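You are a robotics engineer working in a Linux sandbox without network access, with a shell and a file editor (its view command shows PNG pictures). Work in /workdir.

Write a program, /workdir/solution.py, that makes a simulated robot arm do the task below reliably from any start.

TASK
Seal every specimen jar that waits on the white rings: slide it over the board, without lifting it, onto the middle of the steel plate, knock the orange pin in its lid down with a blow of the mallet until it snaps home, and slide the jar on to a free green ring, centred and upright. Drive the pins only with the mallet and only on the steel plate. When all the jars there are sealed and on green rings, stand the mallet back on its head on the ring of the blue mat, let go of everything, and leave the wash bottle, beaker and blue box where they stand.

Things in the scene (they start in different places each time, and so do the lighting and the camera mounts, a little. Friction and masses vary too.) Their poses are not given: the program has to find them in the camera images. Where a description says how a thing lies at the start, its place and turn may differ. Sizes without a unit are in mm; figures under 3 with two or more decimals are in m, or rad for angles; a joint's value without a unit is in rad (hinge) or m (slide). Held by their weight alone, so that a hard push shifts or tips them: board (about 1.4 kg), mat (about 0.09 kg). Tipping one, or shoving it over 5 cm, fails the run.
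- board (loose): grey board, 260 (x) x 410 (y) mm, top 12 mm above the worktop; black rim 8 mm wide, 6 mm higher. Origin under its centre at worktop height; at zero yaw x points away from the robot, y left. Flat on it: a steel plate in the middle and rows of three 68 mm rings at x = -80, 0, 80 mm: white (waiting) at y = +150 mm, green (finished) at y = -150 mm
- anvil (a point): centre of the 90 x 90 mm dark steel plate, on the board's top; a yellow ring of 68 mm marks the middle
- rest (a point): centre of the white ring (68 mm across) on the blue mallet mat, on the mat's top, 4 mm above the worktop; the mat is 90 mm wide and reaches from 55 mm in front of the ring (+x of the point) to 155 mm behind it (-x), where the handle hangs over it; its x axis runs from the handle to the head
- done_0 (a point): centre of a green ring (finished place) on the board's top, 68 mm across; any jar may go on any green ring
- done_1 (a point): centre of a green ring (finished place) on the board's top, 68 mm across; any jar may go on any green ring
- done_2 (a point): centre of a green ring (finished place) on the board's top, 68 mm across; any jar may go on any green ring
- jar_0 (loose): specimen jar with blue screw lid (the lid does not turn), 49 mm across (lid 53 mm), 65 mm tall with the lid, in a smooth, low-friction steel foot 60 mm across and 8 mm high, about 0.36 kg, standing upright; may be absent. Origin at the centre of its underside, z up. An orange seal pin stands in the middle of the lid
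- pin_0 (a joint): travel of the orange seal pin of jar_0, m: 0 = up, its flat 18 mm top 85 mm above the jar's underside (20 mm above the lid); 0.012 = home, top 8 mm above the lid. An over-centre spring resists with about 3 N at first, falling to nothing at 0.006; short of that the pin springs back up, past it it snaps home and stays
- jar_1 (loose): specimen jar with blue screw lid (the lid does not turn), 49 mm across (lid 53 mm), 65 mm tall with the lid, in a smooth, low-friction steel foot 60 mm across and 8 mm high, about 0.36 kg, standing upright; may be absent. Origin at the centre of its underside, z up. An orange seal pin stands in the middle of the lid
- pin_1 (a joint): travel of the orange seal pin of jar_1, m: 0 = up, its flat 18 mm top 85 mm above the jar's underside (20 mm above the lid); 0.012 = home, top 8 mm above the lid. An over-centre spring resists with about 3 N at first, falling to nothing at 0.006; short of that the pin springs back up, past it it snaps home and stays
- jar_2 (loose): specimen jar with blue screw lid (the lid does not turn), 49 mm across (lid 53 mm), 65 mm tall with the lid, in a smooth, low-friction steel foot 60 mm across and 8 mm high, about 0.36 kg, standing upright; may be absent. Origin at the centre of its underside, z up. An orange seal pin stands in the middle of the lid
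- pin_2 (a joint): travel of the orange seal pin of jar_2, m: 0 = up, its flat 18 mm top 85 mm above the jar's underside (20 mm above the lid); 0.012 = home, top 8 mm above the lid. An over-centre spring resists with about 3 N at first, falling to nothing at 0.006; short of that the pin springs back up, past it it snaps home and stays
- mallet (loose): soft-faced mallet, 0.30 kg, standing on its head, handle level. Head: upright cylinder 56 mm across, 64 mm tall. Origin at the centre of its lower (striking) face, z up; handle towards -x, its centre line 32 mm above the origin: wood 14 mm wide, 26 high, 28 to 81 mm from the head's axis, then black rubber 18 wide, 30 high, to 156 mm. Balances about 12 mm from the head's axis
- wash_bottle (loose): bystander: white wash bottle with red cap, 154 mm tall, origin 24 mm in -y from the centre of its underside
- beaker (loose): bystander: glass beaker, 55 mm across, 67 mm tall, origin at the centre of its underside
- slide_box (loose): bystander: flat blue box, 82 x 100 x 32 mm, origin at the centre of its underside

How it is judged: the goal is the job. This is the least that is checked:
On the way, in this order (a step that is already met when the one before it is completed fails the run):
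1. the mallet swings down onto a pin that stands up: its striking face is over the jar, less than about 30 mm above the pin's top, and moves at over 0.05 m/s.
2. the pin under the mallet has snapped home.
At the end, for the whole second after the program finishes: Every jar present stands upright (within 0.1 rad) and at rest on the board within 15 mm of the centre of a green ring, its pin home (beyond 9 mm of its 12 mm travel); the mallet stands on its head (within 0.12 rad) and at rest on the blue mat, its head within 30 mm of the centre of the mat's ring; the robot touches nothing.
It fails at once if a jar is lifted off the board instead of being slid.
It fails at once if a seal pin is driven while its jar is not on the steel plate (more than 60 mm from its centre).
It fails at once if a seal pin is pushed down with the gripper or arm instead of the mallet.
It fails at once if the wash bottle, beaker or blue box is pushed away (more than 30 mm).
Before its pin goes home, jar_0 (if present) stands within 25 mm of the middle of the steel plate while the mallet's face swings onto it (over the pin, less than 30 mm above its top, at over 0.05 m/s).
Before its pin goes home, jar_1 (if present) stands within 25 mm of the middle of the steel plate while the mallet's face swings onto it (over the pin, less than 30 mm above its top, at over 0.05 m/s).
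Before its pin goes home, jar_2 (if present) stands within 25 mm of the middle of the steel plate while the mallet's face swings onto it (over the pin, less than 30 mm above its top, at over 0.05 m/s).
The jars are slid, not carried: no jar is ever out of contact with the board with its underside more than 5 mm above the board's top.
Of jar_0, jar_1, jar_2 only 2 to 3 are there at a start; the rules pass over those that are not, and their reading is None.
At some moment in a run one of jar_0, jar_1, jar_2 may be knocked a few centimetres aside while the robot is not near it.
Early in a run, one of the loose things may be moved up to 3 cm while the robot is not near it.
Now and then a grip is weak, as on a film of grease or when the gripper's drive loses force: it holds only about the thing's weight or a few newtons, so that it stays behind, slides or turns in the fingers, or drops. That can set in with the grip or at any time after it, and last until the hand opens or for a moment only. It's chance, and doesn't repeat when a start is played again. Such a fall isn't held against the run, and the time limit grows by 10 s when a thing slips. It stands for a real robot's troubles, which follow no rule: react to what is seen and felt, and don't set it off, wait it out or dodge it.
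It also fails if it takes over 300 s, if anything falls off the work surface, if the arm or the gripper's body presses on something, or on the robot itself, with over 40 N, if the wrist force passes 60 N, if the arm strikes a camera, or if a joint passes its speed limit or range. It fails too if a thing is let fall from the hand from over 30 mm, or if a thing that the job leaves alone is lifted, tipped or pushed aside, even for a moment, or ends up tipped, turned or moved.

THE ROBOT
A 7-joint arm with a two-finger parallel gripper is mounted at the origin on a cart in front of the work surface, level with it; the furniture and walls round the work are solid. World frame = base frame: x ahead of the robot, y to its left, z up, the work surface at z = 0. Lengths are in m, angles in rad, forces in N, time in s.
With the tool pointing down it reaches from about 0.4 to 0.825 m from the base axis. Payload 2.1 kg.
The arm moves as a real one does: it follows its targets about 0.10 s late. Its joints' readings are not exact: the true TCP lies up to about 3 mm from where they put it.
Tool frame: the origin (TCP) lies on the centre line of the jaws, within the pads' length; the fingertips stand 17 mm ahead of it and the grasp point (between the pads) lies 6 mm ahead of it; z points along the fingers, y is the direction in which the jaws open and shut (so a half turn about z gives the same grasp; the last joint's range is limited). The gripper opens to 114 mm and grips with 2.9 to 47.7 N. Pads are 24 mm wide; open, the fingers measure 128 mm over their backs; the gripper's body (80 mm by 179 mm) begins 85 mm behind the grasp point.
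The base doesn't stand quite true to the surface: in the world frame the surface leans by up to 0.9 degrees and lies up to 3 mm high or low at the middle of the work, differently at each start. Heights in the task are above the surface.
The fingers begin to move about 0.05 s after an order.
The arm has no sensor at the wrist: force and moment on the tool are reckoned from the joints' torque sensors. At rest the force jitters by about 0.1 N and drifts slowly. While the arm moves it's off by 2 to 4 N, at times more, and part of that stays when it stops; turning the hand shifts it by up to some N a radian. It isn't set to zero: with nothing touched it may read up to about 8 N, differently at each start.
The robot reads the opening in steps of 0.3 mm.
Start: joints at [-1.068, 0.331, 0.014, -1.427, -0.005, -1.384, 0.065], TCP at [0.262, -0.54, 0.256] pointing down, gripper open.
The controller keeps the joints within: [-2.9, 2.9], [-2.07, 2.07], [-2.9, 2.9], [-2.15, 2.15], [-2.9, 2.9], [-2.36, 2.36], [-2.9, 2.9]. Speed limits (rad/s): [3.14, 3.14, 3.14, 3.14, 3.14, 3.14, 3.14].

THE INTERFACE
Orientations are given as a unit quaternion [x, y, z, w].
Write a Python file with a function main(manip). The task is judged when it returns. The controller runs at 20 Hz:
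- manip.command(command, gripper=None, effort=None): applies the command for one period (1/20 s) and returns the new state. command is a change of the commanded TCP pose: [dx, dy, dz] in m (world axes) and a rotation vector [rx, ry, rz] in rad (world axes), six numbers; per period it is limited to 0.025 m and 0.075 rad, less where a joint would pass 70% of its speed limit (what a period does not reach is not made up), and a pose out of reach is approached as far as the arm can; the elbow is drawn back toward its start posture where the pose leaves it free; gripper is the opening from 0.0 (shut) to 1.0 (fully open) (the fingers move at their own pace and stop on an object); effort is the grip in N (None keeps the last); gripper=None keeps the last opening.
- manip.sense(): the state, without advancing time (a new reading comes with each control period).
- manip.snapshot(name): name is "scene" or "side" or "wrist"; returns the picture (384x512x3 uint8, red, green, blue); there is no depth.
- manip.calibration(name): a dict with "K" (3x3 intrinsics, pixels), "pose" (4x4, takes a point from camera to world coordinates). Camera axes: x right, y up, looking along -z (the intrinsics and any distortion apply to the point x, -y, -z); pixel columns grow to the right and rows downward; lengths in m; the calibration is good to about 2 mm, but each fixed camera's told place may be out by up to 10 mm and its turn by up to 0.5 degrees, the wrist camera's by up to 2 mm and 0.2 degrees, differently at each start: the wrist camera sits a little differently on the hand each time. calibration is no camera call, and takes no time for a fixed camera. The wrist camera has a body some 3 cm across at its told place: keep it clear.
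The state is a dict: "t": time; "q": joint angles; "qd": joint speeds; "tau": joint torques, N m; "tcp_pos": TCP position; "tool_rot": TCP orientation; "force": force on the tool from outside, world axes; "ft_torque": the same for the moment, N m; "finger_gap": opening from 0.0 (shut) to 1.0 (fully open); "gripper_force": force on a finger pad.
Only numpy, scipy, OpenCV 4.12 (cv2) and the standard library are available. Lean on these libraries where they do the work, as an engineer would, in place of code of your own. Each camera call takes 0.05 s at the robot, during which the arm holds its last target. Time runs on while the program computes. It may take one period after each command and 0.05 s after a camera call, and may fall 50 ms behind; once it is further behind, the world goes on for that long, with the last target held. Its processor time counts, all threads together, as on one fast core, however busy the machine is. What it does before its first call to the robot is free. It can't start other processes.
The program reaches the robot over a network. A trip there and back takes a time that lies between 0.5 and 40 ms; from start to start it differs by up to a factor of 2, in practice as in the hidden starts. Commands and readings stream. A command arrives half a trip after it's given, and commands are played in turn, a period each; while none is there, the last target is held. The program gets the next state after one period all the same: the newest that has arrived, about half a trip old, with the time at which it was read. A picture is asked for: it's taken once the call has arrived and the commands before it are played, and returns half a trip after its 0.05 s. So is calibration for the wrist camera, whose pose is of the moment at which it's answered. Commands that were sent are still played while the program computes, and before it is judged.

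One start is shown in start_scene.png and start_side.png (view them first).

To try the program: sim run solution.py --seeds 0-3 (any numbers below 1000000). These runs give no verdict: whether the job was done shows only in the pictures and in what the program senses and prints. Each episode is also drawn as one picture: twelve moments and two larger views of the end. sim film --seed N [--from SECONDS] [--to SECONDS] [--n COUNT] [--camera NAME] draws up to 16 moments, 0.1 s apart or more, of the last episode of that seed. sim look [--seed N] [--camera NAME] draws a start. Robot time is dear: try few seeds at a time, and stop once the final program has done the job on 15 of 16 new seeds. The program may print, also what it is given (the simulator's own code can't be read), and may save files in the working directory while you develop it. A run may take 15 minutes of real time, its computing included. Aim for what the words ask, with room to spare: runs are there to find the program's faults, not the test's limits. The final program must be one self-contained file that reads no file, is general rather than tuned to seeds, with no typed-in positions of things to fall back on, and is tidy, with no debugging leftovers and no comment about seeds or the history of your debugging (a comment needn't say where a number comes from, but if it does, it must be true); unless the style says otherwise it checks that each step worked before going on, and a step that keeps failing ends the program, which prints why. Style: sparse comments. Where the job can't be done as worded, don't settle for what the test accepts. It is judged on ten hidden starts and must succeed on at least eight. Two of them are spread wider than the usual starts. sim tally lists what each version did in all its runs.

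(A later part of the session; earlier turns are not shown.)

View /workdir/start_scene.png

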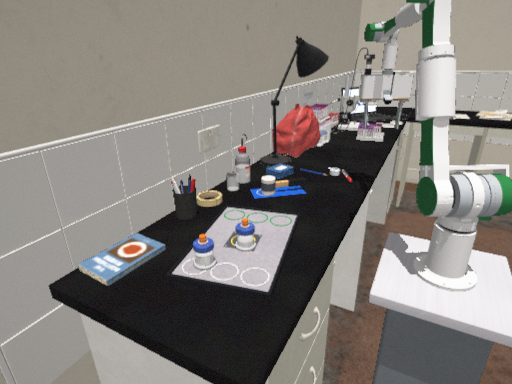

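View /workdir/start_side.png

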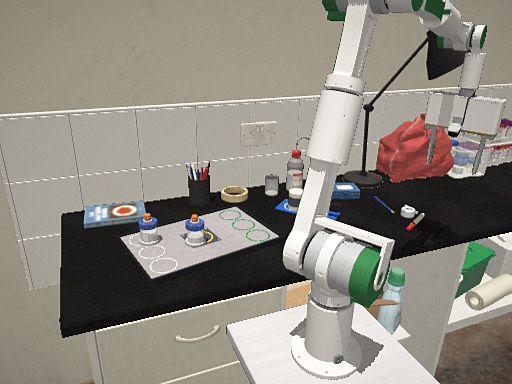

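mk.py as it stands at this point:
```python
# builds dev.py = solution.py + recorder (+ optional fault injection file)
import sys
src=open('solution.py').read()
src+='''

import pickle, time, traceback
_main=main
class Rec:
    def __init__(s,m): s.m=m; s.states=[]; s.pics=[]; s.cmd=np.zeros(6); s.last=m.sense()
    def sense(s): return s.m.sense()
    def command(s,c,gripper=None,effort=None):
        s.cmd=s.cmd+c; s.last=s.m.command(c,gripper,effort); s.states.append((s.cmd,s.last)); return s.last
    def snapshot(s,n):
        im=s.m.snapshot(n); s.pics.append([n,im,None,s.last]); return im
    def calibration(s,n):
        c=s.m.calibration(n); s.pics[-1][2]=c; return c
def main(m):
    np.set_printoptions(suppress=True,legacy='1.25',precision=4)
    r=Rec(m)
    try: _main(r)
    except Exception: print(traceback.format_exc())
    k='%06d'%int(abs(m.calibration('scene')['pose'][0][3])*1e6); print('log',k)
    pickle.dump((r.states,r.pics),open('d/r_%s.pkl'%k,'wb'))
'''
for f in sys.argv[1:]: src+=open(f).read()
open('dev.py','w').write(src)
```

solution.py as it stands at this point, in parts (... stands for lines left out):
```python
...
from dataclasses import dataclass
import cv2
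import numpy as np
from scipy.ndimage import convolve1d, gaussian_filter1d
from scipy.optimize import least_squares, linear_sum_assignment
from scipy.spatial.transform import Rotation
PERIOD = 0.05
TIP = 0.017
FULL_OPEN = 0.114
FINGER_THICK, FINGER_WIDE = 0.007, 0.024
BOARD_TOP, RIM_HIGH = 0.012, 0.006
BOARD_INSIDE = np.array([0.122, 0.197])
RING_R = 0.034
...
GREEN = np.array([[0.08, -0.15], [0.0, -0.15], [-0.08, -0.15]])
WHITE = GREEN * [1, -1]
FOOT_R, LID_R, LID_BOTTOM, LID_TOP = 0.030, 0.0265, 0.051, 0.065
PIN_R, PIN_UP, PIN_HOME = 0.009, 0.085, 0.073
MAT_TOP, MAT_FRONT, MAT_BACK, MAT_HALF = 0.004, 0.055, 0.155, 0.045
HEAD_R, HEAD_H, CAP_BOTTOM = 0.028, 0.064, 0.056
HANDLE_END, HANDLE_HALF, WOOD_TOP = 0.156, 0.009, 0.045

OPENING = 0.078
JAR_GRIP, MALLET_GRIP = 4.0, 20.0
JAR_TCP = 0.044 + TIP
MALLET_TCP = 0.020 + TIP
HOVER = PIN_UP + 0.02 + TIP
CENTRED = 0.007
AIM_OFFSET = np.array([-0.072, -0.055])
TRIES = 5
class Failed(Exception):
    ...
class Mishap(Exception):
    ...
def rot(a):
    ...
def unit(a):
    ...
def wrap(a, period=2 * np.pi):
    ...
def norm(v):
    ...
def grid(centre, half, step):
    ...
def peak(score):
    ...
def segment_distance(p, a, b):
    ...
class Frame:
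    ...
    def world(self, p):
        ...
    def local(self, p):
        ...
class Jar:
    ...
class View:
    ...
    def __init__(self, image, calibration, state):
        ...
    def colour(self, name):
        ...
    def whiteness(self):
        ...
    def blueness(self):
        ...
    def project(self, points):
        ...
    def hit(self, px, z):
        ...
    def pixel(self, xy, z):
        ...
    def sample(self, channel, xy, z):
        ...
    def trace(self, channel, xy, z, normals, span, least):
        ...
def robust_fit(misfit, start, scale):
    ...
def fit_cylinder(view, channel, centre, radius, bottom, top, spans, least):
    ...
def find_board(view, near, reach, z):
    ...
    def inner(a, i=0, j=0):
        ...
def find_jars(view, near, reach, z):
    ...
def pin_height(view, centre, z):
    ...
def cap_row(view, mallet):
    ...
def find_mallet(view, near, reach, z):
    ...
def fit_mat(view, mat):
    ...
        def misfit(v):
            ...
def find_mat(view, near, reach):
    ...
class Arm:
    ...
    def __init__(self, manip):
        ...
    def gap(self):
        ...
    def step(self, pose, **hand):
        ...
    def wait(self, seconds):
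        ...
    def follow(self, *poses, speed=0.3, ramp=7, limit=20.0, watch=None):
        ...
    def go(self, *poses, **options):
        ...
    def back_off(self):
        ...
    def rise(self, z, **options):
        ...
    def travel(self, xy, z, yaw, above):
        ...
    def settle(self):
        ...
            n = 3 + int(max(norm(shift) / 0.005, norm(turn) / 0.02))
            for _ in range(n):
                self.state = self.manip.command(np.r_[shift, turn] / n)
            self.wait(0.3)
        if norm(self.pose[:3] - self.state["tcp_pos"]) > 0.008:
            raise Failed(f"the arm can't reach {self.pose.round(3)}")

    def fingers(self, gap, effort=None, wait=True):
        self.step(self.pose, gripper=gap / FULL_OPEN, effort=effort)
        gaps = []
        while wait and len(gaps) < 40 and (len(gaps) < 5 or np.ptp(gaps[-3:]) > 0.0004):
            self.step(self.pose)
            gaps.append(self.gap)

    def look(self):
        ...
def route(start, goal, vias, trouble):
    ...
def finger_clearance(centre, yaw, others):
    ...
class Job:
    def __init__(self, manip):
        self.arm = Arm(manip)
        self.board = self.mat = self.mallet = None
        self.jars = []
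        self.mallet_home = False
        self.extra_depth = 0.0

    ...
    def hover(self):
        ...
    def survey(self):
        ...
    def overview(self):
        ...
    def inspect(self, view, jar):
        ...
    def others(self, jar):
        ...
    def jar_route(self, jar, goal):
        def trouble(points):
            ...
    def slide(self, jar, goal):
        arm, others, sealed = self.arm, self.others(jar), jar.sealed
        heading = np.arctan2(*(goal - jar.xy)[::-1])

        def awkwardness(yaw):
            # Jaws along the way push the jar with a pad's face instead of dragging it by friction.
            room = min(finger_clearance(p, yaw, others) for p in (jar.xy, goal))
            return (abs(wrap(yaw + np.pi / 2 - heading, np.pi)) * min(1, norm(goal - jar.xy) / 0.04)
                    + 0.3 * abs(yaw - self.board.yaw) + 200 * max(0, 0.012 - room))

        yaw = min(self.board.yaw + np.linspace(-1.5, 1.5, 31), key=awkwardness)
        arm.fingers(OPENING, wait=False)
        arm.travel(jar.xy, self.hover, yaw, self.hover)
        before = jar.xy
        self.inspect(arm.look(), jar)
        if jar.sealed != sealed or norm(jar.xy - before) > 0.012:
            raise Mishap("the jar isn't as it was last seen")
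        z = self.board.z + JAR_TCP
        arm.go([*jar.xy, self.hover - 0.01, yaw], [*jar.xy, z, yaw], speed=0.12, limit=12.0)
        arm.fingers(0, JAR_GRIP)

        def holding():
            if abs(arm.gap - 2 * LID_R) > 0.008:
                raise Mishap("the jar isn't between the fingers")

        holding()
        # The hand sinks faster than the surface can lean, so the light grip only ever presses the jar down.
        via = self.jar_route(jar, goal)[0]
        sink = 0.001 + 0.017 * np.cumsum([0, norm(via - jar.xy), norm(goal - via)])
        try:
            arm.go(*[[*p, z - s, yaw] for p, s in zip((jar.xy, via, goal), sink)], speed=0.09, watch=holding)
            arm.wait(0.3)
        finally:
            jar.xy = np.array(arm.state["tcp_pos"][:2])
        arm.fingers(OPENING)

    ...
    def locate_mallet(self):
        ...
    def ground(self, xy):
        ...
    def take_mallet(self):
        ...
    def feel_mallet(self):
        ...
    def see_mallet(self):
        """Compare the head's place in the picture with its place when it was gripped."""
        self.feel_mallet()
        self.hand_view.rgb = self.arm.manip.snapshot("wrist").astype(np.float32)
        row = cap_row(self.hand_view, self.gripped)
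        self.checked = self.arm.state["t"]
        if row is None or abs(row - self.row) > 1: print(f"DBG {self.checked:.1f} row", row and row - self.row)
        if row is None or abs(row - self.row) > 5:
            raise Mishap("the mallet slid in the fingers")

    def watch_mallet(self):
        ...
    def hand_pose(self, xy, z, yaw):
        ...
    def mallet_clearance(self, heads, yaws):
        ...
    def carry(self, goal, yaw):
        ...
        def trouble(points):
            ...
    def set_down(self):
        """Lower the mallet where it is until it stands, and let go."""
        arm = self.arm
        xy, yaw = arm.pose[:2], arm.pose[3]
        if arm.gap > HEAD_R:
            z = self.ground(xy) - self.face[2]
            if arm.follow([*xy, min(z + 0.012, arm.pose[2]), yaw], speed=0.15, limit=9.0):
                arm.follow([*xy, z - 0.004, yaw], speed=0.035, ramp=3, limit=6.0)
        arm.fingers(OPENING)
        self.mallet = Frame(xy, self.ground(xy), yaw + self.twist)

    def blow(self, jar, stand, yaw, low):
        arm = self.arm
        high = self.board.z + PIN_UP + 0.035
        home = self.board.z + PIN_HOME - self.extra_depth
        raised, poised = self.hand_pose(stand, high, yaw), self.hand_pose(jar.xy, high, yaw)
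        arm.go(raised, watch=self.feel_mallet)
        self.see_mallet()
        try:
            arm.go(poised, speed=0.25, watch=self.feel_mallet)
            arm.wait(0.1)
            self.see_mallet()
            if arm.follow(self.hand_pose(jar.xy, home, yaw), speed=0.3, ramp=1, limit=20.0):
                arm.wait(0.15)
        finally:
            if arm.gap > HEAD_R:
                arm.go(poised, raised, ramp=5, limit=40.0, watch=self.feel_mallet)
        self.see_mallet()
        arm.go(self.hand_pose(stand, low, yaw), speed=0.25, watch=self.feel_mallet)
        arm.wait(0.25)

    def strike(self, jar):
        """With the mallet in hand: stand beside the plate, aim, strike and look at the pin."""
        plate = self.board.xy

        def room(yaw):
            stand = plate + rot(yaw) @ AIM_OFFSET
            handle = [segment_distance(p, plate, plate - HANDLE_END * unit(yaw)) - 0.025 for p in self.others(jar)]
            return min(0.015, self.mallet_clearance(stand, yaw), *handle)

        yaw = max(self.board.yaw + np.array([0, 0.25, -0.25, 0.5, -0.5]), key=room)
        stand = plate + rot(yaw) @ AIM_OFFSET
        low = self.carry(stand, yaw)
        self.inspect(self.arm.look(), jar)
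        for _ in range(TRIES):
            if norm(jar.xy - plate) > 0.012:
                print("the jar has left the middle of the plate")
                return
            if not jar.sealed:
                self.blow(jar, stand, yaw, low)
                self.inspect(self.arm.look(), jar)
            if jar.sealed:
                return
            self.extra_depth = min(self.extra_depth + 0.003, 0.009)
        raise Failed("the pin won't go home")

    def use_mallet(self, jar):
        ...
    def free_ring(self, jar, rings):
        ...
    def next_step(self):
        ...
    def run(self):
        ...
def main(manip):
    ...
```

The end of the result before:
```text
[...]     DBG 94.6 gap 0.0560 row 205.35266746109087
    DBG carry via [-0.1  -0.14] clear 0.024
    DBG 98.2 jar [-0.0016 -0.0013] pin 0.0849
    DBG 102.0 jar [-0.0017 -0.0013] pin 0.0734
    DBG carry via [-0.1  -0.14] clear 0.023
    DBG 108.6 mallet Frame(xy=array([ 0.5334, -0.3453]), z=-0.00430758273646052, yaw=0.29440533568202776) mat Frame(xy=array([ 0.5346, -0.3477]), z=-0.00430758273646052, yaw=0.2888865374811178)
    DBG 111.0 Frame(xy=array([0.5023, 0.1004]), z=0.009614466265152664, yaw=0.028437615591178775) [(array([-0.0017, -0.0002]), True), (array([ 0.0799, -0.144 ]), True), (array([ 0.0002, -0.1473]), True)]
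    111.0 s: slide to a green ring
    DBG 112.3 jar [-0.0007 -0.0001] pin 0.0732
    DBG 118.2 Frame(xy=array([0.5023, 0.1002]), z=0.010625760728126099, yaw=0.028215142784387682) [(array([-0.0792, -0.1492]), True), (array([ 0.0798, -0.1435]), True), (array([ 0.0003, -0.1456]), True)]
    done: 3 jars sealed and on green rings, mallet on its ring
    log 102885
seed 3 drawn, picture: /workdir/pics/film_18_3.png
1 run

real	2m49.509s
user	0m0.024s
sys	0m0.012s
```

```bash
cd /workdir; cat > tr.py <<'E'
import pickle,sys,numpy as np
from scipy.spatial.transform import Rotation as R
np.set_printoptions(suppress=True,precision=1,linewidth=200,floatmode='fixed')
S,P=pickle.load(open('d/r_%s.pkl'%sys.argv[1],'rb'))
t0,t1=float(sys.argv[2]),float(sys.argv[3]); k=int(sys.argv[4]) if len(sys.argv)>4 else 1
off=np.median([s['tcp_pos']-c[:3] for c,s in S[100:]],0)
for c,s in S[::k]:
    if t0<=s['t']<=t1: print('%.2f'%s['t'],s['tcp_pos']*1e3,(s['tcp_pos']-c[:3]-off)*1e3,'F',s['force'],'gap %.1f gf %.1f'%(s['finger_gap']*114,s['gripper_force']),np.degrees(R.from_quat(s['tool_rot']).apply([0,0,1])[:2]))
E
python3 tr.py 102885 36.3 40.6 2; echo; python3 tr.py 102885 51 53.2 2; echo; python3 tr.py 102885 20 21.2;echo; python3 tr.py 102885 23.7 24.8; sim film --seed 3 --from 37 --to 40.5 --n 12 --camera wrist
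```

```text
36.35 [504.2 102.0  71.2] [-0.3 -0.0 -0.1] F [-2.4  0.9  1.6] gap 78.1 gf 0.0 [-0.1  0.0]
36.45 [504.3 102.0  70.7] [-0.2 -0.0 -0.5] F [-2.3  1.3  2.1] gap 74.9 gf 0.0 [-0.1  0.0]
36.55 [504.0 102.0  70.6] [-0.5 -0.1 -0.7] F [-1.5  0.9  1.3] gap 63.2 gf 0.0 [-0.1  0.0]
36.65 [503.9 101.6  70.5] [-0.6 -0.5 -0.8] F [-1.9  0.4  3.2] gap 53.1 gf 4.0 [-0.1 -0.0]
36.75 [503.9 101.6  70.4] [-0.6 -0.5 -0.8] F [-0.9  0.1  3.1] gap 53.1 gf 4.0 [-0.1 -0.0]
36.85 [503.9 101.6  70.4] [-1.0  0.2 -0.6] F [-1.5 -0.0  3.1] gap 53.1 gf 4.0 [-0.1 -0.0]
36.95 [503.9 101.6  70.4] [-2.9  3.7 -0.1] F [-2.0  0.5  4.6] gap 53.1 gf 4.0 [-0.2 -0.0]
37.05 [504.3 100.7  70.3] [-6.3  9.6  0.2] F [-3.2  3.9  6.5] gap 53.1 gf 4.0 [-0.5  0.1]
37.15 [509.2  94.1  70.3] [-5.7 10.9  0.4] F [-2.3  1.4  6.4] gap 53.1 gf 4.0 [-0.3  0.1]
37.25 [514.1  86.3  70.3] [-5.2 10.9  0.6] F [-3.9  2.3  8.3] gap 53.1 gf 4.0 [-0.2  0.1]
37.35 [518.6  78.5  70.4] [-5.0 11.0  0.8] F [-3.3  3.4  9.5] gap 53.1 gf 4.0 [-0.2  0.1]
37.45 [523.2  70.7  70.4] [-4.8 11.1  0.9] F [-1.6  3.5  7.9] gap 53.1 gf 4.0 [-0.2  0.1]
37.55 [527.7  63.0  70.4] [-4.6 11.2  1.1] F [-1.9  3.7  7.8] gap 53.1 gf 4.0 [-0.2  0.1]
37.65 [532.2  55.2  70.4] [-4.5 11.4  1.3] F [-2.3  2.6  8.6] gap 53.1 gf 4.0 [-0.1  0.1]
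37.75 [536.8  47.5  70.4] [-4.3 11.5  1.4] F [-4.8  3.2  7.7] gap 53.1 gf 4.0 [-0.1  0.1]
37.85 [541.2  39.6  70.3] [-4.2 11.5  1.5] F [-3.1  2.4  8.6] gap 53.1 gf 4.0 [-0.1  0.1]
37.95 [545.6  31.8  70.1] [-4.2 11.5  1.5] F [-4.6  4.1  8.5] gap 53.1 gf 4.0 [-0.1  0.1]
38.05 [549.9  23.9  70.0] [-4.2 11.5  1.5] F [-4.6  2.4 10.1] gap 53.1 gf 4.0 [-0.1  0.1]
38.15 [554.3  16.0  69.8] [-4.2 11.5  1.4] F [-2.6  1.7  8.9] gap 53.1 gf 4.0 [-0.1  0.1]
38.25 [558.7   8.2  69.6] [-4.1 11.5  1.4] F [-2.9  2.5  9.0] gap 53.1 gf 4.0 [-0.1  0.1]
38.35 [563.0   0.3  69.5] [-4.1 11.5  1.4] F [-2.0  3.4  7.7] gap 53.1 gf 4.0 [-0.1  0.1]
38.45 [567.4  -7.5  69.3] [-4.1 11.6  1.4] F [-4.5  2.8  9.0] gap 53.1 gf 4.0 [-0.1  0.1]
38.55 [571.9 -15.3  69.4] [-4.0 11.6  1.6] F [-2.6  2.0  8.9] gap 53.1 gf 4.0 [-0.1  0.2]
38.65 [576.2 -23.3  69.0] [-4.0 11.6  1.4] F [-2.2  3.6 10.1] gap 53.1 gf 4.0 [-0.1  0.2]
38.75 [580.5 -31.1  68.8] [-3.7 10.9  1.4] F [-2.9  2.9  6.9] gap 53.1 gf 4.0 [-0.2  0.1]
38.85 [584.3 -38.2  68.8] [-2.2  8.0  1.4] F [-2.0  2.5  8.7] gap 53.1 gf 4.0 [-0.1  0.1]
38.95 [586.5 -42.2  68.8] [-0.6  4.9  1.5] F [-4.2  4.7  8.9] gap 53.1 gf 4.0 [-0.1  0.1]
39.05 [587.0 -43.3  68.8] [-0.1  3.9  1.5] F [-3.2  4.2  9.6] gap 53.1 gf 4.0 [-0.1  0.1]
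39.15 [587.0 -43.4  68.8] [-0.0  3.8  1.5] F [-3.0  4.4  9.8] gap 53.1 gf 4.0 [-0.1  0.1]
39.25 [587.0 -43.4  68.8] [-0.0  3.8  1.5] F [-2.9  4.5  9.8] gap 53.1 gf 4.0 [-0.1  0.1]
39.35 [587.1 -43.5  68.8] [0.0 3.7 1.5] F [-2.5  4.6  9.7] gap 53.1 gf 4.0 [-0.1  0.1]
39.45 [588.2 -45.4  67.5] [1.2 1.8 0.1] F [-1.6  1.4  0.4] gap 61.5 gf 0.0 [0.1 0.0]
39.55 [588.3 -46.7  67.2] [ 1.2  0.5 -0.2] F [-2.2  1.2  2.0] gap 73.8 gf 0.0 [0.1 0.0]
39.65 [588.8 -47.5  67.2] [ 1.7 -0.4 -0.1] F [-2.0  1.1  3.0] gap 77.5 gf 0.0 [ 0.2 -0.0]
39.75 [587.9 -48.1  66.9] [ 0.9 -0.9 -0.4] F [-1.7  0.3  2.6] gap 77.8 gf 0.0 [ 0.1 -0.0]
39.85 [587.5 -48.1  66.7] [ 0.4 -0.9 -1.2] F [-1.7  0.2  2.2] gap 81.0 gf 0.0 [-0.0 -0.0]
39.95 [586.3 -47.7  66.7] [-0.8 -0.5 -9.2] F [-2.0 -0.8  1.7] gap 92.8 gf 0.0 [-0.2  0.0]
40.05 [582.5 -47.3  74.1] [ -4.5  -0.1 -23.8] F [-1.3  0.3 -1.9] gap 106.0 gf 0.0 [-0.8  0.0]
40.15 [583.9 -47.4  96.9] [ -1.9  -1.4 -29.6] F [-1.7 -0.9 -2.4] gap 113.1 gf 0.0 [-0.6  0.0]
40.25 [582.7 -47.2 124.9] [  4.2  -8.4 -26.4] F [-1.0 -0.2  0.5] gap 114.0 gf 0.0 [-0.4  0.0]
40.35 [574.7 -40.4 149.6] [ 10.9 -15.9 -21.3] F [-1.4 -2.0 -2.1] gap 114.0 gf 0.0 [-0.4 -0.1]
40.45 [562.8 -24.8 171.3] [ 16.1 -17.2 -17.4] F [ 0.1 -0.9  1.4] gap 114.0 gf 0.0 [-0.1 -0.0]
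40.55 [546.0  -7.5 189.6] [ 16.6 -16.8 -16.9] F [-0.4 -1.1 -1.6] gap 114.0 gf 0.0 [-0.1  0.0]

51.08 [505.1 107.3  70.6] [-0.2 -0.1 -0.1] F [0.1 1.3 2.8] gap 78.1 gf 0.0 [-0.1  0.0]
51.18 [505.5 107.1  70.3] [ 0.1 -0.3 -0.4] F [0.1 1.1 2.8] gap 74.9 gf 0.0 [-0.0  0.0]
51.28 [505.5 106.9  70.4] [ 0.2 -0.5 -0.4] F [-0.1  0.9  2.1] gap 63.2 gf 0.0 [-0.0  0.0]
51.38 [505.5 106.6  70.4] [ 0.2 -0.8 -0.4] F [-0.7  1.6  1.3] gap 53.1 gf 4.0 [-0.0  0.0]
51.48 [505.5 106.6  70.4] [ 0.2 -0.8 -0.4] F [-1.1  1.7  1.5] gap 53.1 gf 4.0 [-0.0  0.0]
51.58 [505.5 106.6  70.4] [ 0.5 -0.1 -0.2] F [-0.7  1.7  0.9] gap 53.1 gf 4.0 [-0.0  0.0]
51.68 [505.5 106.6  70.3] [1.5 2.3 0.3] F [-1.5  1.4  4.8] gap 53.1 gf 4.0 [0.0 0.1]
51.78 [505.5 106.6  70.2] [2.5 4.8 0.6] F [-0.8  2.2  9.2] gap 53.1 gf 4.0 [0.1 0.1]
51.88 [505.4 106.5  70.2] [2.8 5.3 0.5] F [-0.1  3.4  9.0] gap 53.1 gf 4.0 [0.3 0.2]
51.98 [505.3 106.4  70.2] [2.7 5.2 0.5] F [-0.4  3.7  8.9] gap 53.1 gf 4.0 [0.3 0.2]
52.08 [505.3 106.3  70.2] [2.7 5.2 0.5] F [-0.1  3.7  8.7] gap 53.1 gf 4.0 [0.3 0.2]
52.18 [505.3 106.3  70.2] [2.6 5.1 0.5] F [-0.2  4.0  8.7] gap 53.1 gf 4.0 [0.3 0.2]
52.28 [503.1 105.0  68.8] [ 0.4  3.8 -0.8] F [-0.5  2.1 -1.4] gap 56.0 gf 0.0 [-0.0  0.1]
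52.38 [499.9 102.4  68.0] [-2.8  1.2 -1.6] F [-0.6  0.7  0.5] gap 67.8 gf 0.0 [-0.5 -0.1]
52.48 [502.6 101.6  68.0] [-0.1  0.4 -1.6] F [-0.3  0.1  0.1] gap 76.7 gf 0.0 [-0.0  0.0]
52.58 [502.2 100.5  68.1] [-0.5 -0.6 -1.6] F [-2.6  1.6  0.9] gap 77.8 gf 0.0 [-0.1  0.0]
52.68 [502.5 100.6  68.0] [-0.2 -0.6 -1.6] F [-2.7 -0.1  0.7] gap 78.1 gf 0.0 [-0.1  0.0]
52.78 [502.2 100.6  68.3] [-0.5 -0.6 -4.3] F [-1.4 -0.9 -0.1] gap 86.4 gf 0.0 [-0.1  0.0]
52.88 [499.9 100.0  72.1] [ -2.8  -1.2 -15.5] F [-1.8  0.8 -2.5] gap 99.4 gf 0.0 [-0.4 -0.0]
52.98 [500.2  99.4  88.8] [ -2.3  -1.8 -25.8] F [-0.6 -1.2 -2.6] gap 111.1 gf 0.0 [-0.4 -0.0]
53.08 [500.6  99.4 115.8] [  0.9  -1.7 -28.2] F [ 0.4  0.7 -1.9] gap 113.7 gf 0.0 [-0.3 -0.0]
53.18 [497.5  99.3 145.1] [  6.1  -1.6 -27.2] F [-0.6  0.2 -1.1] gap 114.0 gf 0.0 [-0.2  0.0]

20.02 [503.1  99.7 166.7] [-0.8 -0.3 -0.2] F [-2.5  1.0 -1.3] gap 56.0 gf 20.0 [0.1 0.1]
20.07 [503.6 100.1 166.6] [-0.3  0.1 -0.3] F [-2.8  0.4 -2.7] gap 56.0 gf 20.0 [0.0 0.1]
20.12 [503.7 100.4 166.5] [-0.2  0.4 -0.4] F [-2.7 -0.3 -2.9] gap 56.0 gf 20.0 [0.0 0.1]
20.23 [503.8 100.6 166.4] [-0.1  0.7 14.5] F [-3.7 -0.2 -1.4] gap 56.0 gf 20.0 [-0.0  0.0]
20.27 [504.7 100.5 162.2] [ 0.9  0.6 25.3] F [-2.9  0.1  0.9] gap 56.0 gf 20.0 [0.0 0.0]
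20.32 [507.5 101.0 150.5] [ 3.6  1.1 28.6] F [-3.0  0.9 -1.2] gap 56.0 gf 20.0 [0.5 0.1]
20.38 [507.9 101.3 136.5] [ 4.0  1.3 16.7] F [ 0.4  0.2 -3.5] gap 56.0 gf 20.0 [0.5 0.1]
20.43 [505.1 100.7 126.1] [1.2 0.8 6.2] F [-2.2  1.1 -6.4] gap 56.0 gf 20.0 [-0.0  0.1]
20.48 [504.5 100.1 122.6] [0.6 0.2 2.7] F [-0.3  1.2 -2.8] gap 56.0 gf 20.0 [-0.1  0.0]
20.52 [504.9  99.9 121.7] [ 1.0 -0.0  1.8] F [-0.8  0.6 -1.8] gap 56.0 gf 20.0 [-0.0  0.0]
20.57 [505.1  99.9 121.4] [ 1.2 -0.1  0.3] F [-0.1  0.3 -1.6] gap 56.0 gf 20.0 [0.0 0.0]
20.62 [505.2  99.9 121.4] [ 1.3 -0.1 -4.7] F [-0.1  0.2 -2.0] gap 56.0 gf 20.0 [0.1 0.0]
20.68 [505.1  99.9 121.8] [  1.2  -0.1 -14.3] F [ 1.7  1.2 -4.1] gap 56.0 gf 20.0 [0.1 0.1]
20.73 [501.9  99.0 126.2] [ -1.1  -0.3 -22.6] F [-1.6  0.9 -3.9] gap 56.0 gf 20.0 [-0.4 -0.1]
20.77 [500.3  98.0 135.3] [  0.8   1.5 -24.0] F [-1.5  0.4 -5.6] gap 56.0 gf 20.0 [-0.6 -0.1]
20.82 [500.6  97.1 146.3] [  8.4   6.5 -18.7] F [ 0.2  2.4 -5.5] gap 56.0 gf 20.0 [-0.3 -0.0]
20.88 [497.2  94.9 156.0] [ 15.4  12.5 -10.7] F [ 1.5  2.1 -2.7] gap 56.0 gf 20.0 [-0.0  0.0]
20.93 [491.1  91.5 162.6] [20.8 18.4 -4.3] F [ 3.1  2.9 -2.2] gap 56.0 gf 20.0 [0.2 0.2]
20.98 [481.5  83.7 165.4] [22.9 19.9 -1.4] F [ 0.7  2.1 -3.9] gap 56.0 gf 20.0 [0.3 0.1]
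21.02 [469.4  73.7 166.2] [21.8 18.6 -0.7] F [ 0.0  0.4 -1.9] gap 56.0 gf 20.0 [0.1 0.0]
21.07 [457.5  63.9 166.3] [18.3 15.5 -0.6] F [-1.9  0.9 -2.6] gap 56.0 gf 20.0 [-0.0 -0.0]
21.12 [446.4  54.7 166.5] [11.8  9.9 -0.4] F [-0.2  1.3 -3.0] gap 56.0 gf 20.0 [-0.3 -0.1]
21.18 [437.9  46.2 166.4] [ 4.8  2.7 -0.4] F [-1.5  0.7 -2.8] gap 56.0 gf 20.0 [-0.5 -0.1]

23.73 [503.4 100.0 166.6] [-0.9  0.1 -0.2] F [-1.8  1.7 -1.7] gap 56.0 gf 20.0 [0.1 0.1]
23.78 [504.0 100.2 166.6] [-0.3  0.2 -0.3] F [-3.0  0.7 -2.0] gap 56.0 gf 20.0 [0.0 0.1]
23.83 [504.1 100.1 166.5] [-0.2  0.1 -0.3] F [-3.1  0.8 -1.5] gap 56.0 gf 20.0 [0.0 0.1]
23.93 [504.2 100.0 166.4] [-0.1  0.1 14.5] F [-3.0  0.8 -0.4] gap 56.0 gf 20.0 [-0.0  0.0]
23.98 [505.1 100.3 162.2] [ 0.9  0.3 25.3] F [-1.5  0.0  2.1] gap 56.0 gf 20.0 [0.0 0.0]
24.03 [507.9 101.4 150.5] [ 3.6  1.5 28.6] F [ 0.8 -0.3 -0.7] gap 56.0 gf 20.0 [0.5 0.1]
24.08 [508.3 101.8 136.5] [ 4.0  1.9 19.6] F [ 0.3  1.6 -2.8] gap 56.0 gf 20.0 [0.5 0.1]
24.13 [505.9 101.3 125.0] [1.6 1.4 8.1] F [-1.1  1.7 -1.0] gap 56.0 gf 20.0 [0.1 0.1]
24.18 [505.7 101.0 120.2] [1.5 1.0 3.3] F [-3.2  0.8 -0.9] gap 56.0 gf 20.0 [0.0 0.1]
24.23 [506.3 100.7 118.5] [2.0 0.7 1.6] F [-2.5  1.2 -1.2] gap 56.0 gf 20.0 [0.1 0.1]
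24.28 [506.2 100.3 118.1] [ 1.9  0.3 -0.0] F [-2.1  1.7 -1.2] gap 56.0 gf 20.0 [0.1 0.1]
24.33 [506.1  99.9 118.1] [ 1.9 -0.0 -5.0] F [-2.2  2.6 -1.2] gap 56.0 gf 20.0 [0.1 0.1]
24.38 [504.5  99.3 118.7] [  0.3  -0.7 -14.5] F [-0.1  2.5 -3.3] gap 56.0 gf 20.0 [-0.1  0.0]
24.43 [501.0  98.2 123.0] [ -2.6  -1.2 -23.0] F [-0.4 -0.1 -6.1] gap 56.0 gf 20.0 [-0.7 -0.1]
24.48 [499.0  97.8 132.4] [ -1.6   0.7 -24.9] F [-0.3 -1.0 -5.0] gap 56.0 gf 20.0 [-1.0 -0.2]
24.53 [499.4  97.6 143.9] [  5.3   5.7 -20.1] F [-0.8 -0.7 -3.8] gap 56.0 gf 20.0 [-0.6 -0.1]
24.58 [498.2  96.5 154.2] [ 13.9  12.3 -12.2] F [ 1.9  1.2 -1.3] gap 56.0 gf 20.0 [-0.1  0.0]
24.63 [492.0  93.2 161.6] [19.1 18.1 -5.3] F [ 0.8  3.2 -2.5] gap 56.0 gf 20.0 [0.1 0.2]
24.68 [483.4  85.7 165.2] [22.3 19.9 -1.6] F [ 1.6  2.6 -1.2] gap 56.0 gf 20.0 [0.2 0.1]
24.73 [471.7  76.2 166.3] [21.7 19.3 -0.6] F [ 0.5  0.6 -3.5] gap 56.0 gf 20.0 [0.1 0.1]
24.78 [459.6  66.6 166.5] [18.6 16.8 -0.4] F [-0.2  0.6 -4.0] gap 56.0 gf 20.0 [-0.1  0.0]
picture: /workdir/pics/part_0_3.png
```

```bash
cd /workdir; cat > ed.py <<'E'
s=open('solution.py').read()
def rep(a,b):
    global s
    assert s.count(a)==1,(s.count(a),a)
    s=s.replace(a,b)
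def block(start,end,new):
    global s
    i=s.index(start); j=s.index(end,i); s=s[:i]+new+s[j:]
def save(): open('solution.py','w').write(s)
E
python3 - <<'E'
from ed import *
rep("JAR_GRIP, MALLET_GRIP = 4.0, 20.0","JAR_GRIP, MALLET_GRIP, FULL_GRIP = 3.0, 15.0, 45.0")
rep('''    def fingers(self''','''    def press_home(self, watch):
        """Lean into a drag that holds the arm short of its pose, then ease off."""
        goal = self.pose
        for _ in range(30):
            short = np.r_[goal[:2] - self.state["tcp_pos"][:2], 0, 0]
            if norm(short) < 0.0008 or norm(self.pose - goal) > 0.015:
                break
            self.step(self.pose + 0.22 * short)
            watch()
        self.step(goal)
        self.wait(0.1)

    def touch(self, lowest):
        """Sink until something carries the hand; returns the TCP's height there, or None."""
        rest = self.state["force"][2]
        while self.pose[2] > lowest:
            before = self.state["tcp_pos"][2]
            self.step(self.pose - [0, 0, 0.0014, 0])
            load, z = self.state["force"][2] - rest, self.state["tcp_pos"][2]
            if load > 15 or (load > 6 and before - z < 0.0005 and z - self.pose[2] > 0.003):
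                self.step(np.r_[self.pose[:2], z, self.pose[3]])
                return z
        return None

    def fingers(self''')
rep("            arm.wait(0.3)\n        finally","            arm.wait(0.15)\n            arm.press_home(holding)\n        finally")
block("            if arm.follow([*xy, min(z + 0.012","        arm.fingers(OPENING)\n        self.mallet = F",'''            if arm.pose[2] < z + 0.05 or arm.follow([*xy, z + 0.045, yaw], speed=0.2, limit=9.0):
                arm.touch(z - 0.012)
''')
rep('''        low = self.carry(stand, yaw)
''','''        low = self.carry(stand, yaw)
        if self.mallet_clearance(stand, yaw) > 0.004:
            self.gauge_face()
''')
rep('''    def blow(''','''    def gauge_face(self):
        """Touch the board with the mallet to learn how far the face is below the TCP."""
        arm, start = self.arm, self.arm.pose
        z = arm.touch(self.board.z - self.face[2] - 0.012)
        self.see_mallet()
        if z is None:
            raise Mishap("the mallet didn't meet the board")
        print(f"DBG touch: face error {self.board.z - z - self.face[2]:.4f} mat z true {self.mat.z + self.board.z - z - self.face[2]:.4f} seen {self.mat.z:.4f} flat {self.board.z - 0.008:.4f}")
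        self.face[2] = self.board.z - z
        arm.go(start, speed=0.15, watch=self.feel_mallet)
        arm.wait(0.2)

    def blow(''')
rep("self.extra_depth = 0.0","self.extra_depth = 0.001")
rep('''        if row is None or abs(row - self.row) > 5:
''','''        if row is None or abs(row - self.row) > 5:
            self.arm.fingers(0, FULL_GRIP, wait=False)
''')
rep("abs(row - self.row) > 1:","abs(row - self.row) > 2.5:")
save()
E
python3 mk.py; time sim run dev.py --seeds 0-2,4 2>&1 | sed 's/Frame(xy=array//g; s/array//g' | cut -c1-200
```

```text
seed 0: ran (58.68 s, 0.76 s of it while the program computed)
  peaks (forces smoothed over 0.04 s; joint_speed as a share of its limit): {'wrist_N': 18.65, 'joint_speed': 0.31}
  printed:
    DBG 6.2 ([ 0.53  , -0.0802]), z=0.014358593036130343, yaw=-0.20983281254174288) [(([-0.025 ,  0.0494]), False), (([0.0722, 0.15  ]), False)]
      6.2 s: slide to the plate
    DBG 8.0 jar [-0.0233  0.0488] pin 0.0843
    DBG 12.8 ([ 0.532 , -0.0794]), z=0.014939516130997702, yaw=-0.20826758294319656) [(([-0.0003,  0.0016]), False), (([0.0722, 0.1499]), False)]
     12.8 s: strike
    DBG 14.7 mallet ([ 0.4681, -0.39  ]), z=0.0026746870529205653, yaw=0.15606581030099756) mat ([ 0.4637, -0.3921]), z=0.0026746870529205653, yaw=0.012488411195516464)
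    DBG 16.8 gap 0.0560 row 201.5875979275459
    DBG carry via [-0.035 -0.186] clear 0.026
    DBG touch: face error 0.0023 mat z true 0.0049 seen 0.0027 flat 0.0069
     21.7 s: the hand met something on its way
    DBG 23.5 ([ 0.5306, -0.0794]), z=0.0148634330620612, yaw=-0.2085030762302357) [(([-0.    ,  0.0014]), False), (([0.0723, 0.1498]), False)]
     23.5 s: strike
    DBG 24.8 mallet ([ 0.449 , -0.1198]), z=0.0148634330620612, yaw=-0.20054871645419037) mat ([ 0.4637, -0.3921]), z=0.0026746870529205653, yaw=0.012488411195516464)
    DBG 26.7 gap 0.0560 row 202.31755366688
    DBG carry via [-0.072 -0.056] clear 0.026
    DBG 27.2 row -5.088352315415847
     28.9 s: the mallet slid in the fingers
    DBG 30.7 ([ 0.5306, -0.0794]), z=0.01488696106312733, yaw=-0.2086740021511744) [(([0.0001, 0.0013]), False), (([0.0721, 0.1497]), False)]
     30.7 s: strike
    DBG 32.0 mallet ([ 0.448 , -0.1206]), z=0.01488696106312733, yaw=-0.2146964610948288) mat ([ 0.4637, -0.3921]), z=0.0026746870529205653, yaw=0.012488411195516464)
    DBG 33.9 gap 0.0560 row 201.46543935186028
    DBG carry via [-0.072 -0.056] clear 0.026
    DBG touch: face error 0.0001 mat z true 0.0027 seen 0.0027 flat 0.0069
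     37.2 s: the hand met something on its way
    DBG 39.0 ([ 0.5306, -0.0795]), z=0.01506734191190435, yaw=-0.20880125038510192) [(([-0.0001,  0.0014]), False), (([0.0723, 0.1497]), False)]
     39.0 s: strike
    DBG 40.7 mallet ([ 0.4472, -0.1187]), z=0.01506734191190435, yaw=-0.21271765615190535) mat ([ 0.4637, -0.3921]), z=0.0026746870529205653, yaw=0.012488411195516464)
    DBG 42.6 gap 0.0560 row 199.77964765125338
    DBG carry via [-0.073 -0.055] clear 0.026
    DBG touch: face error 0.0001 mat z true 0.0028 seen 0.0027 flat 0.0071
     46.3 s: the hand met something on its way
    DBG 48.1 ([ 0.5305, -0.0796]), z=0.014871658242294122, yaw=-0.20896115874000928) [(([0.0001, 0.0013]), False), (([0.0723, 0.1498]), False)]
     48.1 s: strike
    DBG 49.8 mallet ([ 0.4467, -0.1179]), z=0.014871658242294122, yaw=-0.20943951023931942) mat ([ 0.4637, -0.3921]), z=0.0026746870529205653, yaw=0.012488411195516464)
    DBG 51.7 gap 0.0560 row 199.12719165170853
    DBG carry via [-0.073 -0.055] clear 0.026
    DBG touch: face error 0.0001 mat z true 0.0028 seen 0.0027 flat 0.0069
     55.5 s: the hand met something on its way
    DBG 57.3 ([ 0.5306, -0.0796]), z=0.015017365482662713, yaw=-0.2088338548800787) [(([-0.0002,  0.0013]), False), (([0.0131, 0.1459]), False)]
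    gave up: 'strike' failed 5 times
    log 105751
seed 1: ran (57.71 s, 0.78 s of it while the program computed)
  peaks (forces smoothed over 0.04 s; joint_speed as a share of its limit): {'wrist_N': 12.67, 'joint_speed': 0.41}
  printed:
    DBG 6.5 ([0.5537, 0.0441]), z=0.013499872657084787, yaw=-0.3452271558610169) [(([-0.0214,  0.0477]), False), (([0.0581, 0.0966]), False)]
      6.5 s: slide to the plate
    DBG 7.8 jar [-0.0203  0.0479] pin 0.0828
    DBG 12.2 ([0.5544, 0.0446]), z=0.014430303867686524, yaw=-0.34519075073611427) [(([ 0.0008, -0.0005]), False), (([0.0581, 0.0964]), False)]
     12.2 s: strike
    DBG 14.4 mallet ([ 0.5944, -0.3332]), z=0.004503521083215063, yaw=-0.023770902799256068) mat ([ 0.581 , -0.3438]), z=0.004503521083215063, yaw=-0.031925744879671446)
    DBG 16.5 gap 0.0560 row 199.7943949434341
    DBG carry via [ 0.047 -0.199] clear 0.026
    DBG 18.1 row 6.822650931474044
     19.5 s: the mallet slid in the fingers
    DBG 21.7 ([0.5544, 0.0444]), z=0.014441690287026495, yaw=-0.34513249493550435) [(([ 0.0008, -0.0006]), False), (([0.058 , 0.0963]), False)]
     21.7 s: strike
    DBG 23.4 mallet ([ 0.5307, -0.2083]), z=0.0005035210832150631, yaw=-0.23437874059822852) mat ([ 0.581 , -0.3438]), z=0.004503521083215063, yaw=-0.031925744879671446)
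    DBG 25.3 gap 0.0729 row 206.2812760099317
     25.3 s: the mallet isn't between the fingers
    DBG 27.7 ([0.5545, 0.0444]), z=0.014516803129873135, yaw=-0.34499395664920135) [(([ 0.0009, -0.0005]), False), (([0.0583, 0.0963]), False)]
     27.7 s: strike
    DBG 29.5 mallet ([ 0.5276, -0.2144]), z=0.0005035210832150631, yaw=-0.16915347693608232) mat ([ 0.581 , -0.3438]), z=0.004503521083215063, yaw=-0.031925744879671446)
    DBG 31.5 gap 0.0560 row 197.7212493950517
    DBG carry via [-0.005 -0.154] clear 0.026
    DBG 32.1 row -7.523261899735786
     34.3 s: the mallet slid in the fingers
    DBG 37.2 ([0.5552, 0.0631]), z=0.01423570731939652, yaw=-0.3479273769382636) [(([0.0011, 0.001 ]), False), (([0.0582, 0.098 ]), False)]
     37.2 s: strike
    DBG 39.8 mallet ([ 0.5319, -0.2133]), z=0.0005035210832150631, yaw=-0.20958867634182593) mat ([ 0.581 , -0.3438]), z=0.004503521083215063, yaw=-0.031925744879671446)
    DBG 41.8 gap 0.0560 row 199.63208302574378
    DBG carry via [ 0.    -0.161] clear 0.027
    DBG 42.4 row -4.827934901723751
    DBG 43.0 row -6.963932146196697
     43.7 s: the mallet slid in the fingers
    DBG 46.7 ([0.5538, 0.0781]), z=0.014012802014621625, yaw=-0.36913060756088195) [(([0.0007, 0.0062]), False), (([0.008, 0.138]), False)]
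     46.7 s: strike
    DBG 49.2 mallet ([ 0.5101, -0.1613]), z=0.0005035210832150631, yaw=-0.24807241703356364) mat ([ 0.581 , -0.3438]), z=0.004503521083215063, yaw=-0.031925744879671446)
    DBG 51.2 gap 0.0560 row 201.76081787453262
    DBG carry via [-0.013 -0.147] clear 0.030
    DBG 52.4 row 4.199401639690848
    DBG 52.9 row 7.28801794024173
     54.4 s: the mallet slid in the fingers
    DBG 56.3 ([0.5537, 0.0782]), z=0.013830294920618396, yaw=-0.368306611150806) [(([0.0007, 0.0063]), False), (([0.008 , 0.1381]), False)]
    gave up: 'strike' failed 5 times
    log 129837
seed 2: ran (59.31 s, 0.83 s of it while the program computed)
  peaks (forces smoothed over 0.04 s; joint_speed as a share of its limit): {'wrist_N': 24.9, 'joint_speed': 0.28}
  printed:
    DBG 4.5 ([0.4841, 0.0315]), z=0.011428183617380565, yaw=0.1351478477468464) [(([0.0116, 0.0485]), False), (([0.0592, 0.1479]), False)]
      4.5 s: slide to the plate
    DBG 5.9 jar [0.0128 0.0493] pin 0.0831
    DBG 11.8 ([0.4839, 0.0326]), z=0.011702225612676396, yaw=0.13662528486724296) [(([-0.0026, -0.0007]), False), (([0.0593, 0.1478]), False)]
     11.8 s: strike
    DBG 14.2 mallet ([ 0.5233, -0.3052]), z=-0.0036926795975875445, yaw=0.42993721318139994) mat ([ 0.5155, -0.3042]), z=-0.0036926795975875445, yaw=0.4255410306473894)
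    DBG 16.3 gap 0.0560 row 196.0392156905695
    DBG carry via [-0.039 -0.198] clear 0.023
    DBG 18.0 row 7.775486970305508
     19.5 s: the mallet slid in the fingers
    DBG 22.0 ([0.4848, 0.0325]), z=0.011873640302588499, yaw=0.1367310026317284) [(([-0.002 , -0.0012]), False), (([0.0592, 0.1477]), False)]
     22.0 s: strike
    DBG 23.5 mallet ([ 0.4588, -0.1457]), z=0.011873640302588499, yaw=0.26877740237966974) mat ([ 0.5155, -0.3042]), z=-0.0036926795975875445, yaw=0.4255410306473894)
    DBG 25.4 gap 0.0597 row 203.95349040338692
    DBG carry via [-0.061 -0.114] clear 0.023
    DBG 27.1 row 2.7107295905556725
    DBG 28.3 row 6.291343430585698
     29.0 s: the mallet slid in the fingers
    DBG 30.8 ([0.4849, 0.0321]), z=0.011932211158344039, yaw=0.13539294496867965) [(([-0.0026, -0.001 ]), False), (([0.059 , 0.1477]), False)]
     30.8 s: strike
    DBG 32.5 mallet ([ 0.425 , -0.0337]), z=0.011932211158344039, yaw=0.11260781837670446) mat ([ 0.5155, -0.3042]), z=-0.0036926795975875445, yaw=0.4255410306473894)
    DBG 34.4 gap 0.0560 row 204.37102889177794
    DBG carry via [-0.07  -0.056] clear 0.021
    DBG touch: face error 0.0002 mat z true -0.0035 seen -0.0037 flat 0.0039
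     37.6 s: the hand met something on its way
    DBG 39.8 ([0.4848, 0.0318]), z=0.011850009263253644, yaw=0.13480026755040678) [(([-0.0026, -0.001 ]), False), (([0.0591, 0.1476]), False)]
     39.8 s: strike
    DBG 41.5 mallet ([ 0.4161, -0.0368]), z=0.011850009263253644, yaw=0.1372661251635773) mat ([ 0.5155, -0.3042]), z=-0.0036926795975875445, yaw=0.4255410306473894)
    DBG 43.4 gap 0.0560 row 205.3941780702808
    DBG carry via [-0.075 -0.057] clear 0.023
    DBG touch: face error 0.0001 mat z true -0.0036 seen -0.0037 flat 0.0039
     46.6 s: the hand met something on its way
    DBG 48.8 ([0.4848, 0.0315]), z=0.011821870551906572, yaw=0.1340380889216623) [(([-0.0028, -0.0008]), False), (([0.0591, 0.1477]), False)]
     48.8 s: strike
    DBG 50.5 mallet ([ 0.4188, -0.0324]), z=0.011821870551906572, yaw=0.13852059886845247) mat ([ 0.5155, -0.3042]), z=-0.0036926795975875445, yaw=0.4255410306473894)
    DBG 52.4 gap 0.0560 row 205.13850489096336
    DBG carry via [-0.073 -0.055] clear 0.023
    DBG touch: face error 0.0002 mat z true -0.0035 seen -0.0037 flat 0.0038
     55.6 s: the hand met something on its way
    DBG 57.8 ([0.4848, 0.0315]), z=0.011864780901279022, yaw=0.13423860084026765) [(([-0.0028, -0.001 ]), False), (([0.0591, 0.1476]), False)]
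    gave up: 'strike' failed 5 times
    log 098309
seed 4: ran (118.71 s, 2.02 s of it while the program computed)
  peaks (forces smoothed over 0.04 s; joint_speed as a share of its limit): {'wrist_N': 17.82, 'joint_speed': 0.35}
  printed:
    DBG 7.9 ([0.5057, 0.0663]), z=0.014796061112328862, yaw=0.22612448986558356) [(([-0.0044,  0.031 ]), False), (([0.078, 0.079]), False), (([-0.0006,  0.1341]), False)]
      7.9 s: slide to the plate
    DBG 9.2 jar [-0.0035  0.0302] pin 0.0831
    DBG 16.9 ([0.5054, 0.0642]), z=0.014767713378021534, yaw=0.2226386613721861) [(([0.0027, 0.0043]), False), (([0.0775, 0.0775]), False), (([-0.0005,  0.134 ]), False)]
     16.9 s: strike
    DBG 18.8 mallet ([ 0.4489, -0.2546]), z=0.007699619420332905, yaw=0.49016297248150403) mat ([ 0.4549, -0.2508]), z=0.007699619420332905, yaw=0.49563972724381833)
    DBG 20.9 gap 0.0560 row 197.56567694334052
    DBG carry via [-0.099 -0.177] clear 0.030
    DBG 21.9 row 4.72827516661269
    DBG 22.5 row 7.829599638961071
     23.9 s: the mallet slid in the fingers
    DBG 26.3 ([0.5053, 0.0657]), z=0.014440437444294699, yaw=0.22564627930238146) [(([0.0028, 0.0043]), False), (([0.0775, 0.0778]), False), (([-0.0006,  0.1327]), False)]
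     26.3 s: strike
    DBG 28.7 mallet ([ 0.4457, -0.0957]), z=0.014440437444294699, yaw=0.336412677114887) mat ([ 0.4549, -0.2508]), z=0.007699619420332905, yaw=0.49563972724381833)
    DBG 30.6 gap 0.0560 row 207.14872550952856
    DBG carry via [-0.083 -0.099] clear 0.030
    DBG touch: face error 0.0004 mat z true 0.0081 seen 0.0077 flat 0.0064
     34.7 s: the hand met something on its way
    DBG 36.5 ([0.5055, 0.0654]), z=0.01496540232540597, yaw=0.22489397245413484) [(([0.0027, 0.0043]), False), (([0.0773, 0.0776]), False), (([-0.0004,  0.134 ]), False)]
     36.5 s: strike
    DBG 37.8 mallet ([ 0.4419, -0.0022]), z=0.01496540232540597, yaw=0.2316929219952273) mat ([ 0.4549, -0.2508]), z=0.007699619420332905, yaw=0.49563972724381833)
    DBG 39.7 gap 0.0560 row 206.4378493051538
    DBG carry via [-0.075 -0.053] clear 0.030
    DBG touch: face error 0.0001 mat z true 0.0078 seen 0.0077 flat 0.0070
    DBG 42.5 jar [0.0022 0.0018] pin 0.0854
    DBG 46.2 jar [0.0023 0.0019] pin 0.0736
    DBG carry via [-0.096 -0.176] clear 0.028
    DBG 47.9 row -7.906414810296553
     49.6 s: the mallet slid in the fingers
    DBG 52.0 ([0.5054, 0.0646]), z=0.014686129788526308, yaw=0.22309903705647238) [(([0.0028, 0.0042]), True), (([0.0775, 0.0778]), False), (([-0.0007,  0.1341]), False)]
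     52.0 s: return the mallet
    DBG 53.9 mallet ([ 0.4559, -0.2499]), z=0.0076696455522473365, yaw=0.4932650538510053) mat ([ 0.4547, -0.2513]), z=0.0076696455522473365, yaw=0.4950134480596489)
    DBG 56.0 gap 0.0560 row 199.3612094972782
    DBG carry via [-0.119 -0.296] clear 0.258
    DBG 59.9 mallet ([ 0.4551, -0.2514]), z=0.008139706961144525, yaw=0.49202823700565335) mat ([ 0.4547, -0.2514]), z=0.008139706961144525, yaw=0.4954031463618624)
    DBG 61.9 ([0.5054, 0.0645]), z=0.014713462938055975, yaw=0.2230251727632411) [(([0.0028, 0.0042]), True), (([0.0773, 0.0778]), False), (([-0.001 ,  0.1337]), False)]
     61.9 s: slide to a green ring
    DBG 63.3 jar [0.0041 0.005 ] pin 0.0719
    DBG 69.6 ([0.5055, 0.0648]), z=0.01501610127251486, yaw=0.2237378780143308) [(([ 0.0791, -0.1487]), True), (([0.0774, 0.0777]), False), (([-0.0007,  0.1341]), False)]
     69.6 s: slide to the plate
    DBG 71.2 jar [0.08   0.0784] pin 0.0806
    DBG 77.0 ([0.5056, 0.0664]), z=0.016175947565506357, yaw=0.22577376067945615) [(([ 0.0785, -0.1471]), True), (([-0.0004, -0.0017]), False), (([-0.0008,  0.1332]), False)]
     77.0 s: strike
    DBG 79.0 mallet ([ 0.4548, -0.2511]), z=0.007308002118718738, yaw=0.49055392646576446) mat ([ 0.4548, -0.2507]), z=0.007308002118718738, yaw=0.4962689283532841)
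    DBG 81.0 gap 0.0560 row 200.15679383255699
    DBG carry via [-0.096 -0.176] clear 0.024
    DBG 82.1 row 6.1264140839356
     83.5 s: the mallet slid in the fingers
    DBG 85.6 ([0.5055, 0.0649]), z=0.016141665267747147, yaw=0.2235327731131324) [(([ 0.0788, -0.149 ]), True), (([-0.0001, -0.0016]), False), (([-0.0007,  0.1333]), False)]
     85.6 s: strike
    DBG 87.3 mallet ([ 0.4548, -0.1937]), z=0.007308002118718738, yaw=0.455870500233579) mat ([ 0.4548, -0.2507]), z=0.007308002118718738, yaw=0.4962689283532841)
    DBG 89.3 gap 0.0686 row 203.27372485084533
     89.3 s: the mallet isn't between the fingers
    DBG 91.7 ([0.5055, 0.065 ]), z=0.016319910262332867, yaw=0.22387120558998605) [(([ 0.0786, -0.1469]), True), (([-0.0002, -0.0015]), False), (([-0.0007,  0.1335]), False)]
     91.7 s: strike
    DBG 94.3 mallet ([ 0.457 , -0.1981]), z=0.007308002118718738, yaw=0.46189795424469765) mat ([ 0.4548, -0.2507]), z=0.007308002118718738, yaw=0.4962689283532841)
    DBG 96.3 gap 0.0663 row 202.89947594507566
     96.3 s: the mallet isn't between the fingers
    DBG 98.6 ([0.5054, 0.065 ]), z=0.016472366932663008, yaw=0.2239965064559637) [(([ 0.0789, -0.149 ]), True), (([-0.0002, -0.0014]), False), (([-0.0003,  0.1332]), False)]
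     98.6 s: strike
    DBG 101.3 mallet ([ 0.4588, -0.2013]), z=0.007308002118718738, yaw=0.4424205417993219) mat ([ 0.4548, -0.2507]), z=0.007308002118718738, yaw=0.4962689283532841)
    DBG 103.4 gap 0.0560 row 199.39575920908774
    DBG carry via [-0.088 -0.152] clear 0.025
    DBG 104.5 row 6.9069797959091375
    105.8 s: the mallet slid in the fingers
    DBG 107.8 ([0.5053, 0.0651]), z=0.01622367080651773, yaw=0.22377386948931285) [(([ 0.0789, -0.1491]), True), (([-0.0001, -0.0016]), False), (([-0.0003,  0.1331]), False)]
    107.8 s: strike
    DBG 110.3 mallet ([ 0.4551, -0.1213]), z=0.01622367080651773, yaw=0.41209770991495936) mat ([ 0.4548, -0.2507]), z=0.007308002118718738, yaw=0.4962689283532841)
    DBG 112.2 gap 0.0594 row 204.48797132514872
    DBG carry via [-0.081 -0.113] clear 0.025
    DBG 114.6 row 5.247002264084784
    115.4 s: the mallet slid in the fingers
    DBG 117.2 ([0.5054, 0.0656]), z=0.0162946040116379, yaw=0.2247030402771051) [(([ 0.079 , -0.1491]), True), (([-0.0001, -0.0015]), False), (([-0.0007,  0.1333]), False)]
    gave up: 'strike' failed 5 times
    log 121305
seed 0 drawn, picture: /workdir/pics/film_22_0.png
seed 1 drawn, picture: /workdir/pics/film_22_1.png
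seed 2 drawn, picture: /workdir/pics/film_22_2.png
seed 4 drawn, picture: /workdir/pics/film_22_4.png
4 run

real	3m39.386s
user	0m0.039s
sys	0m0.007s
```

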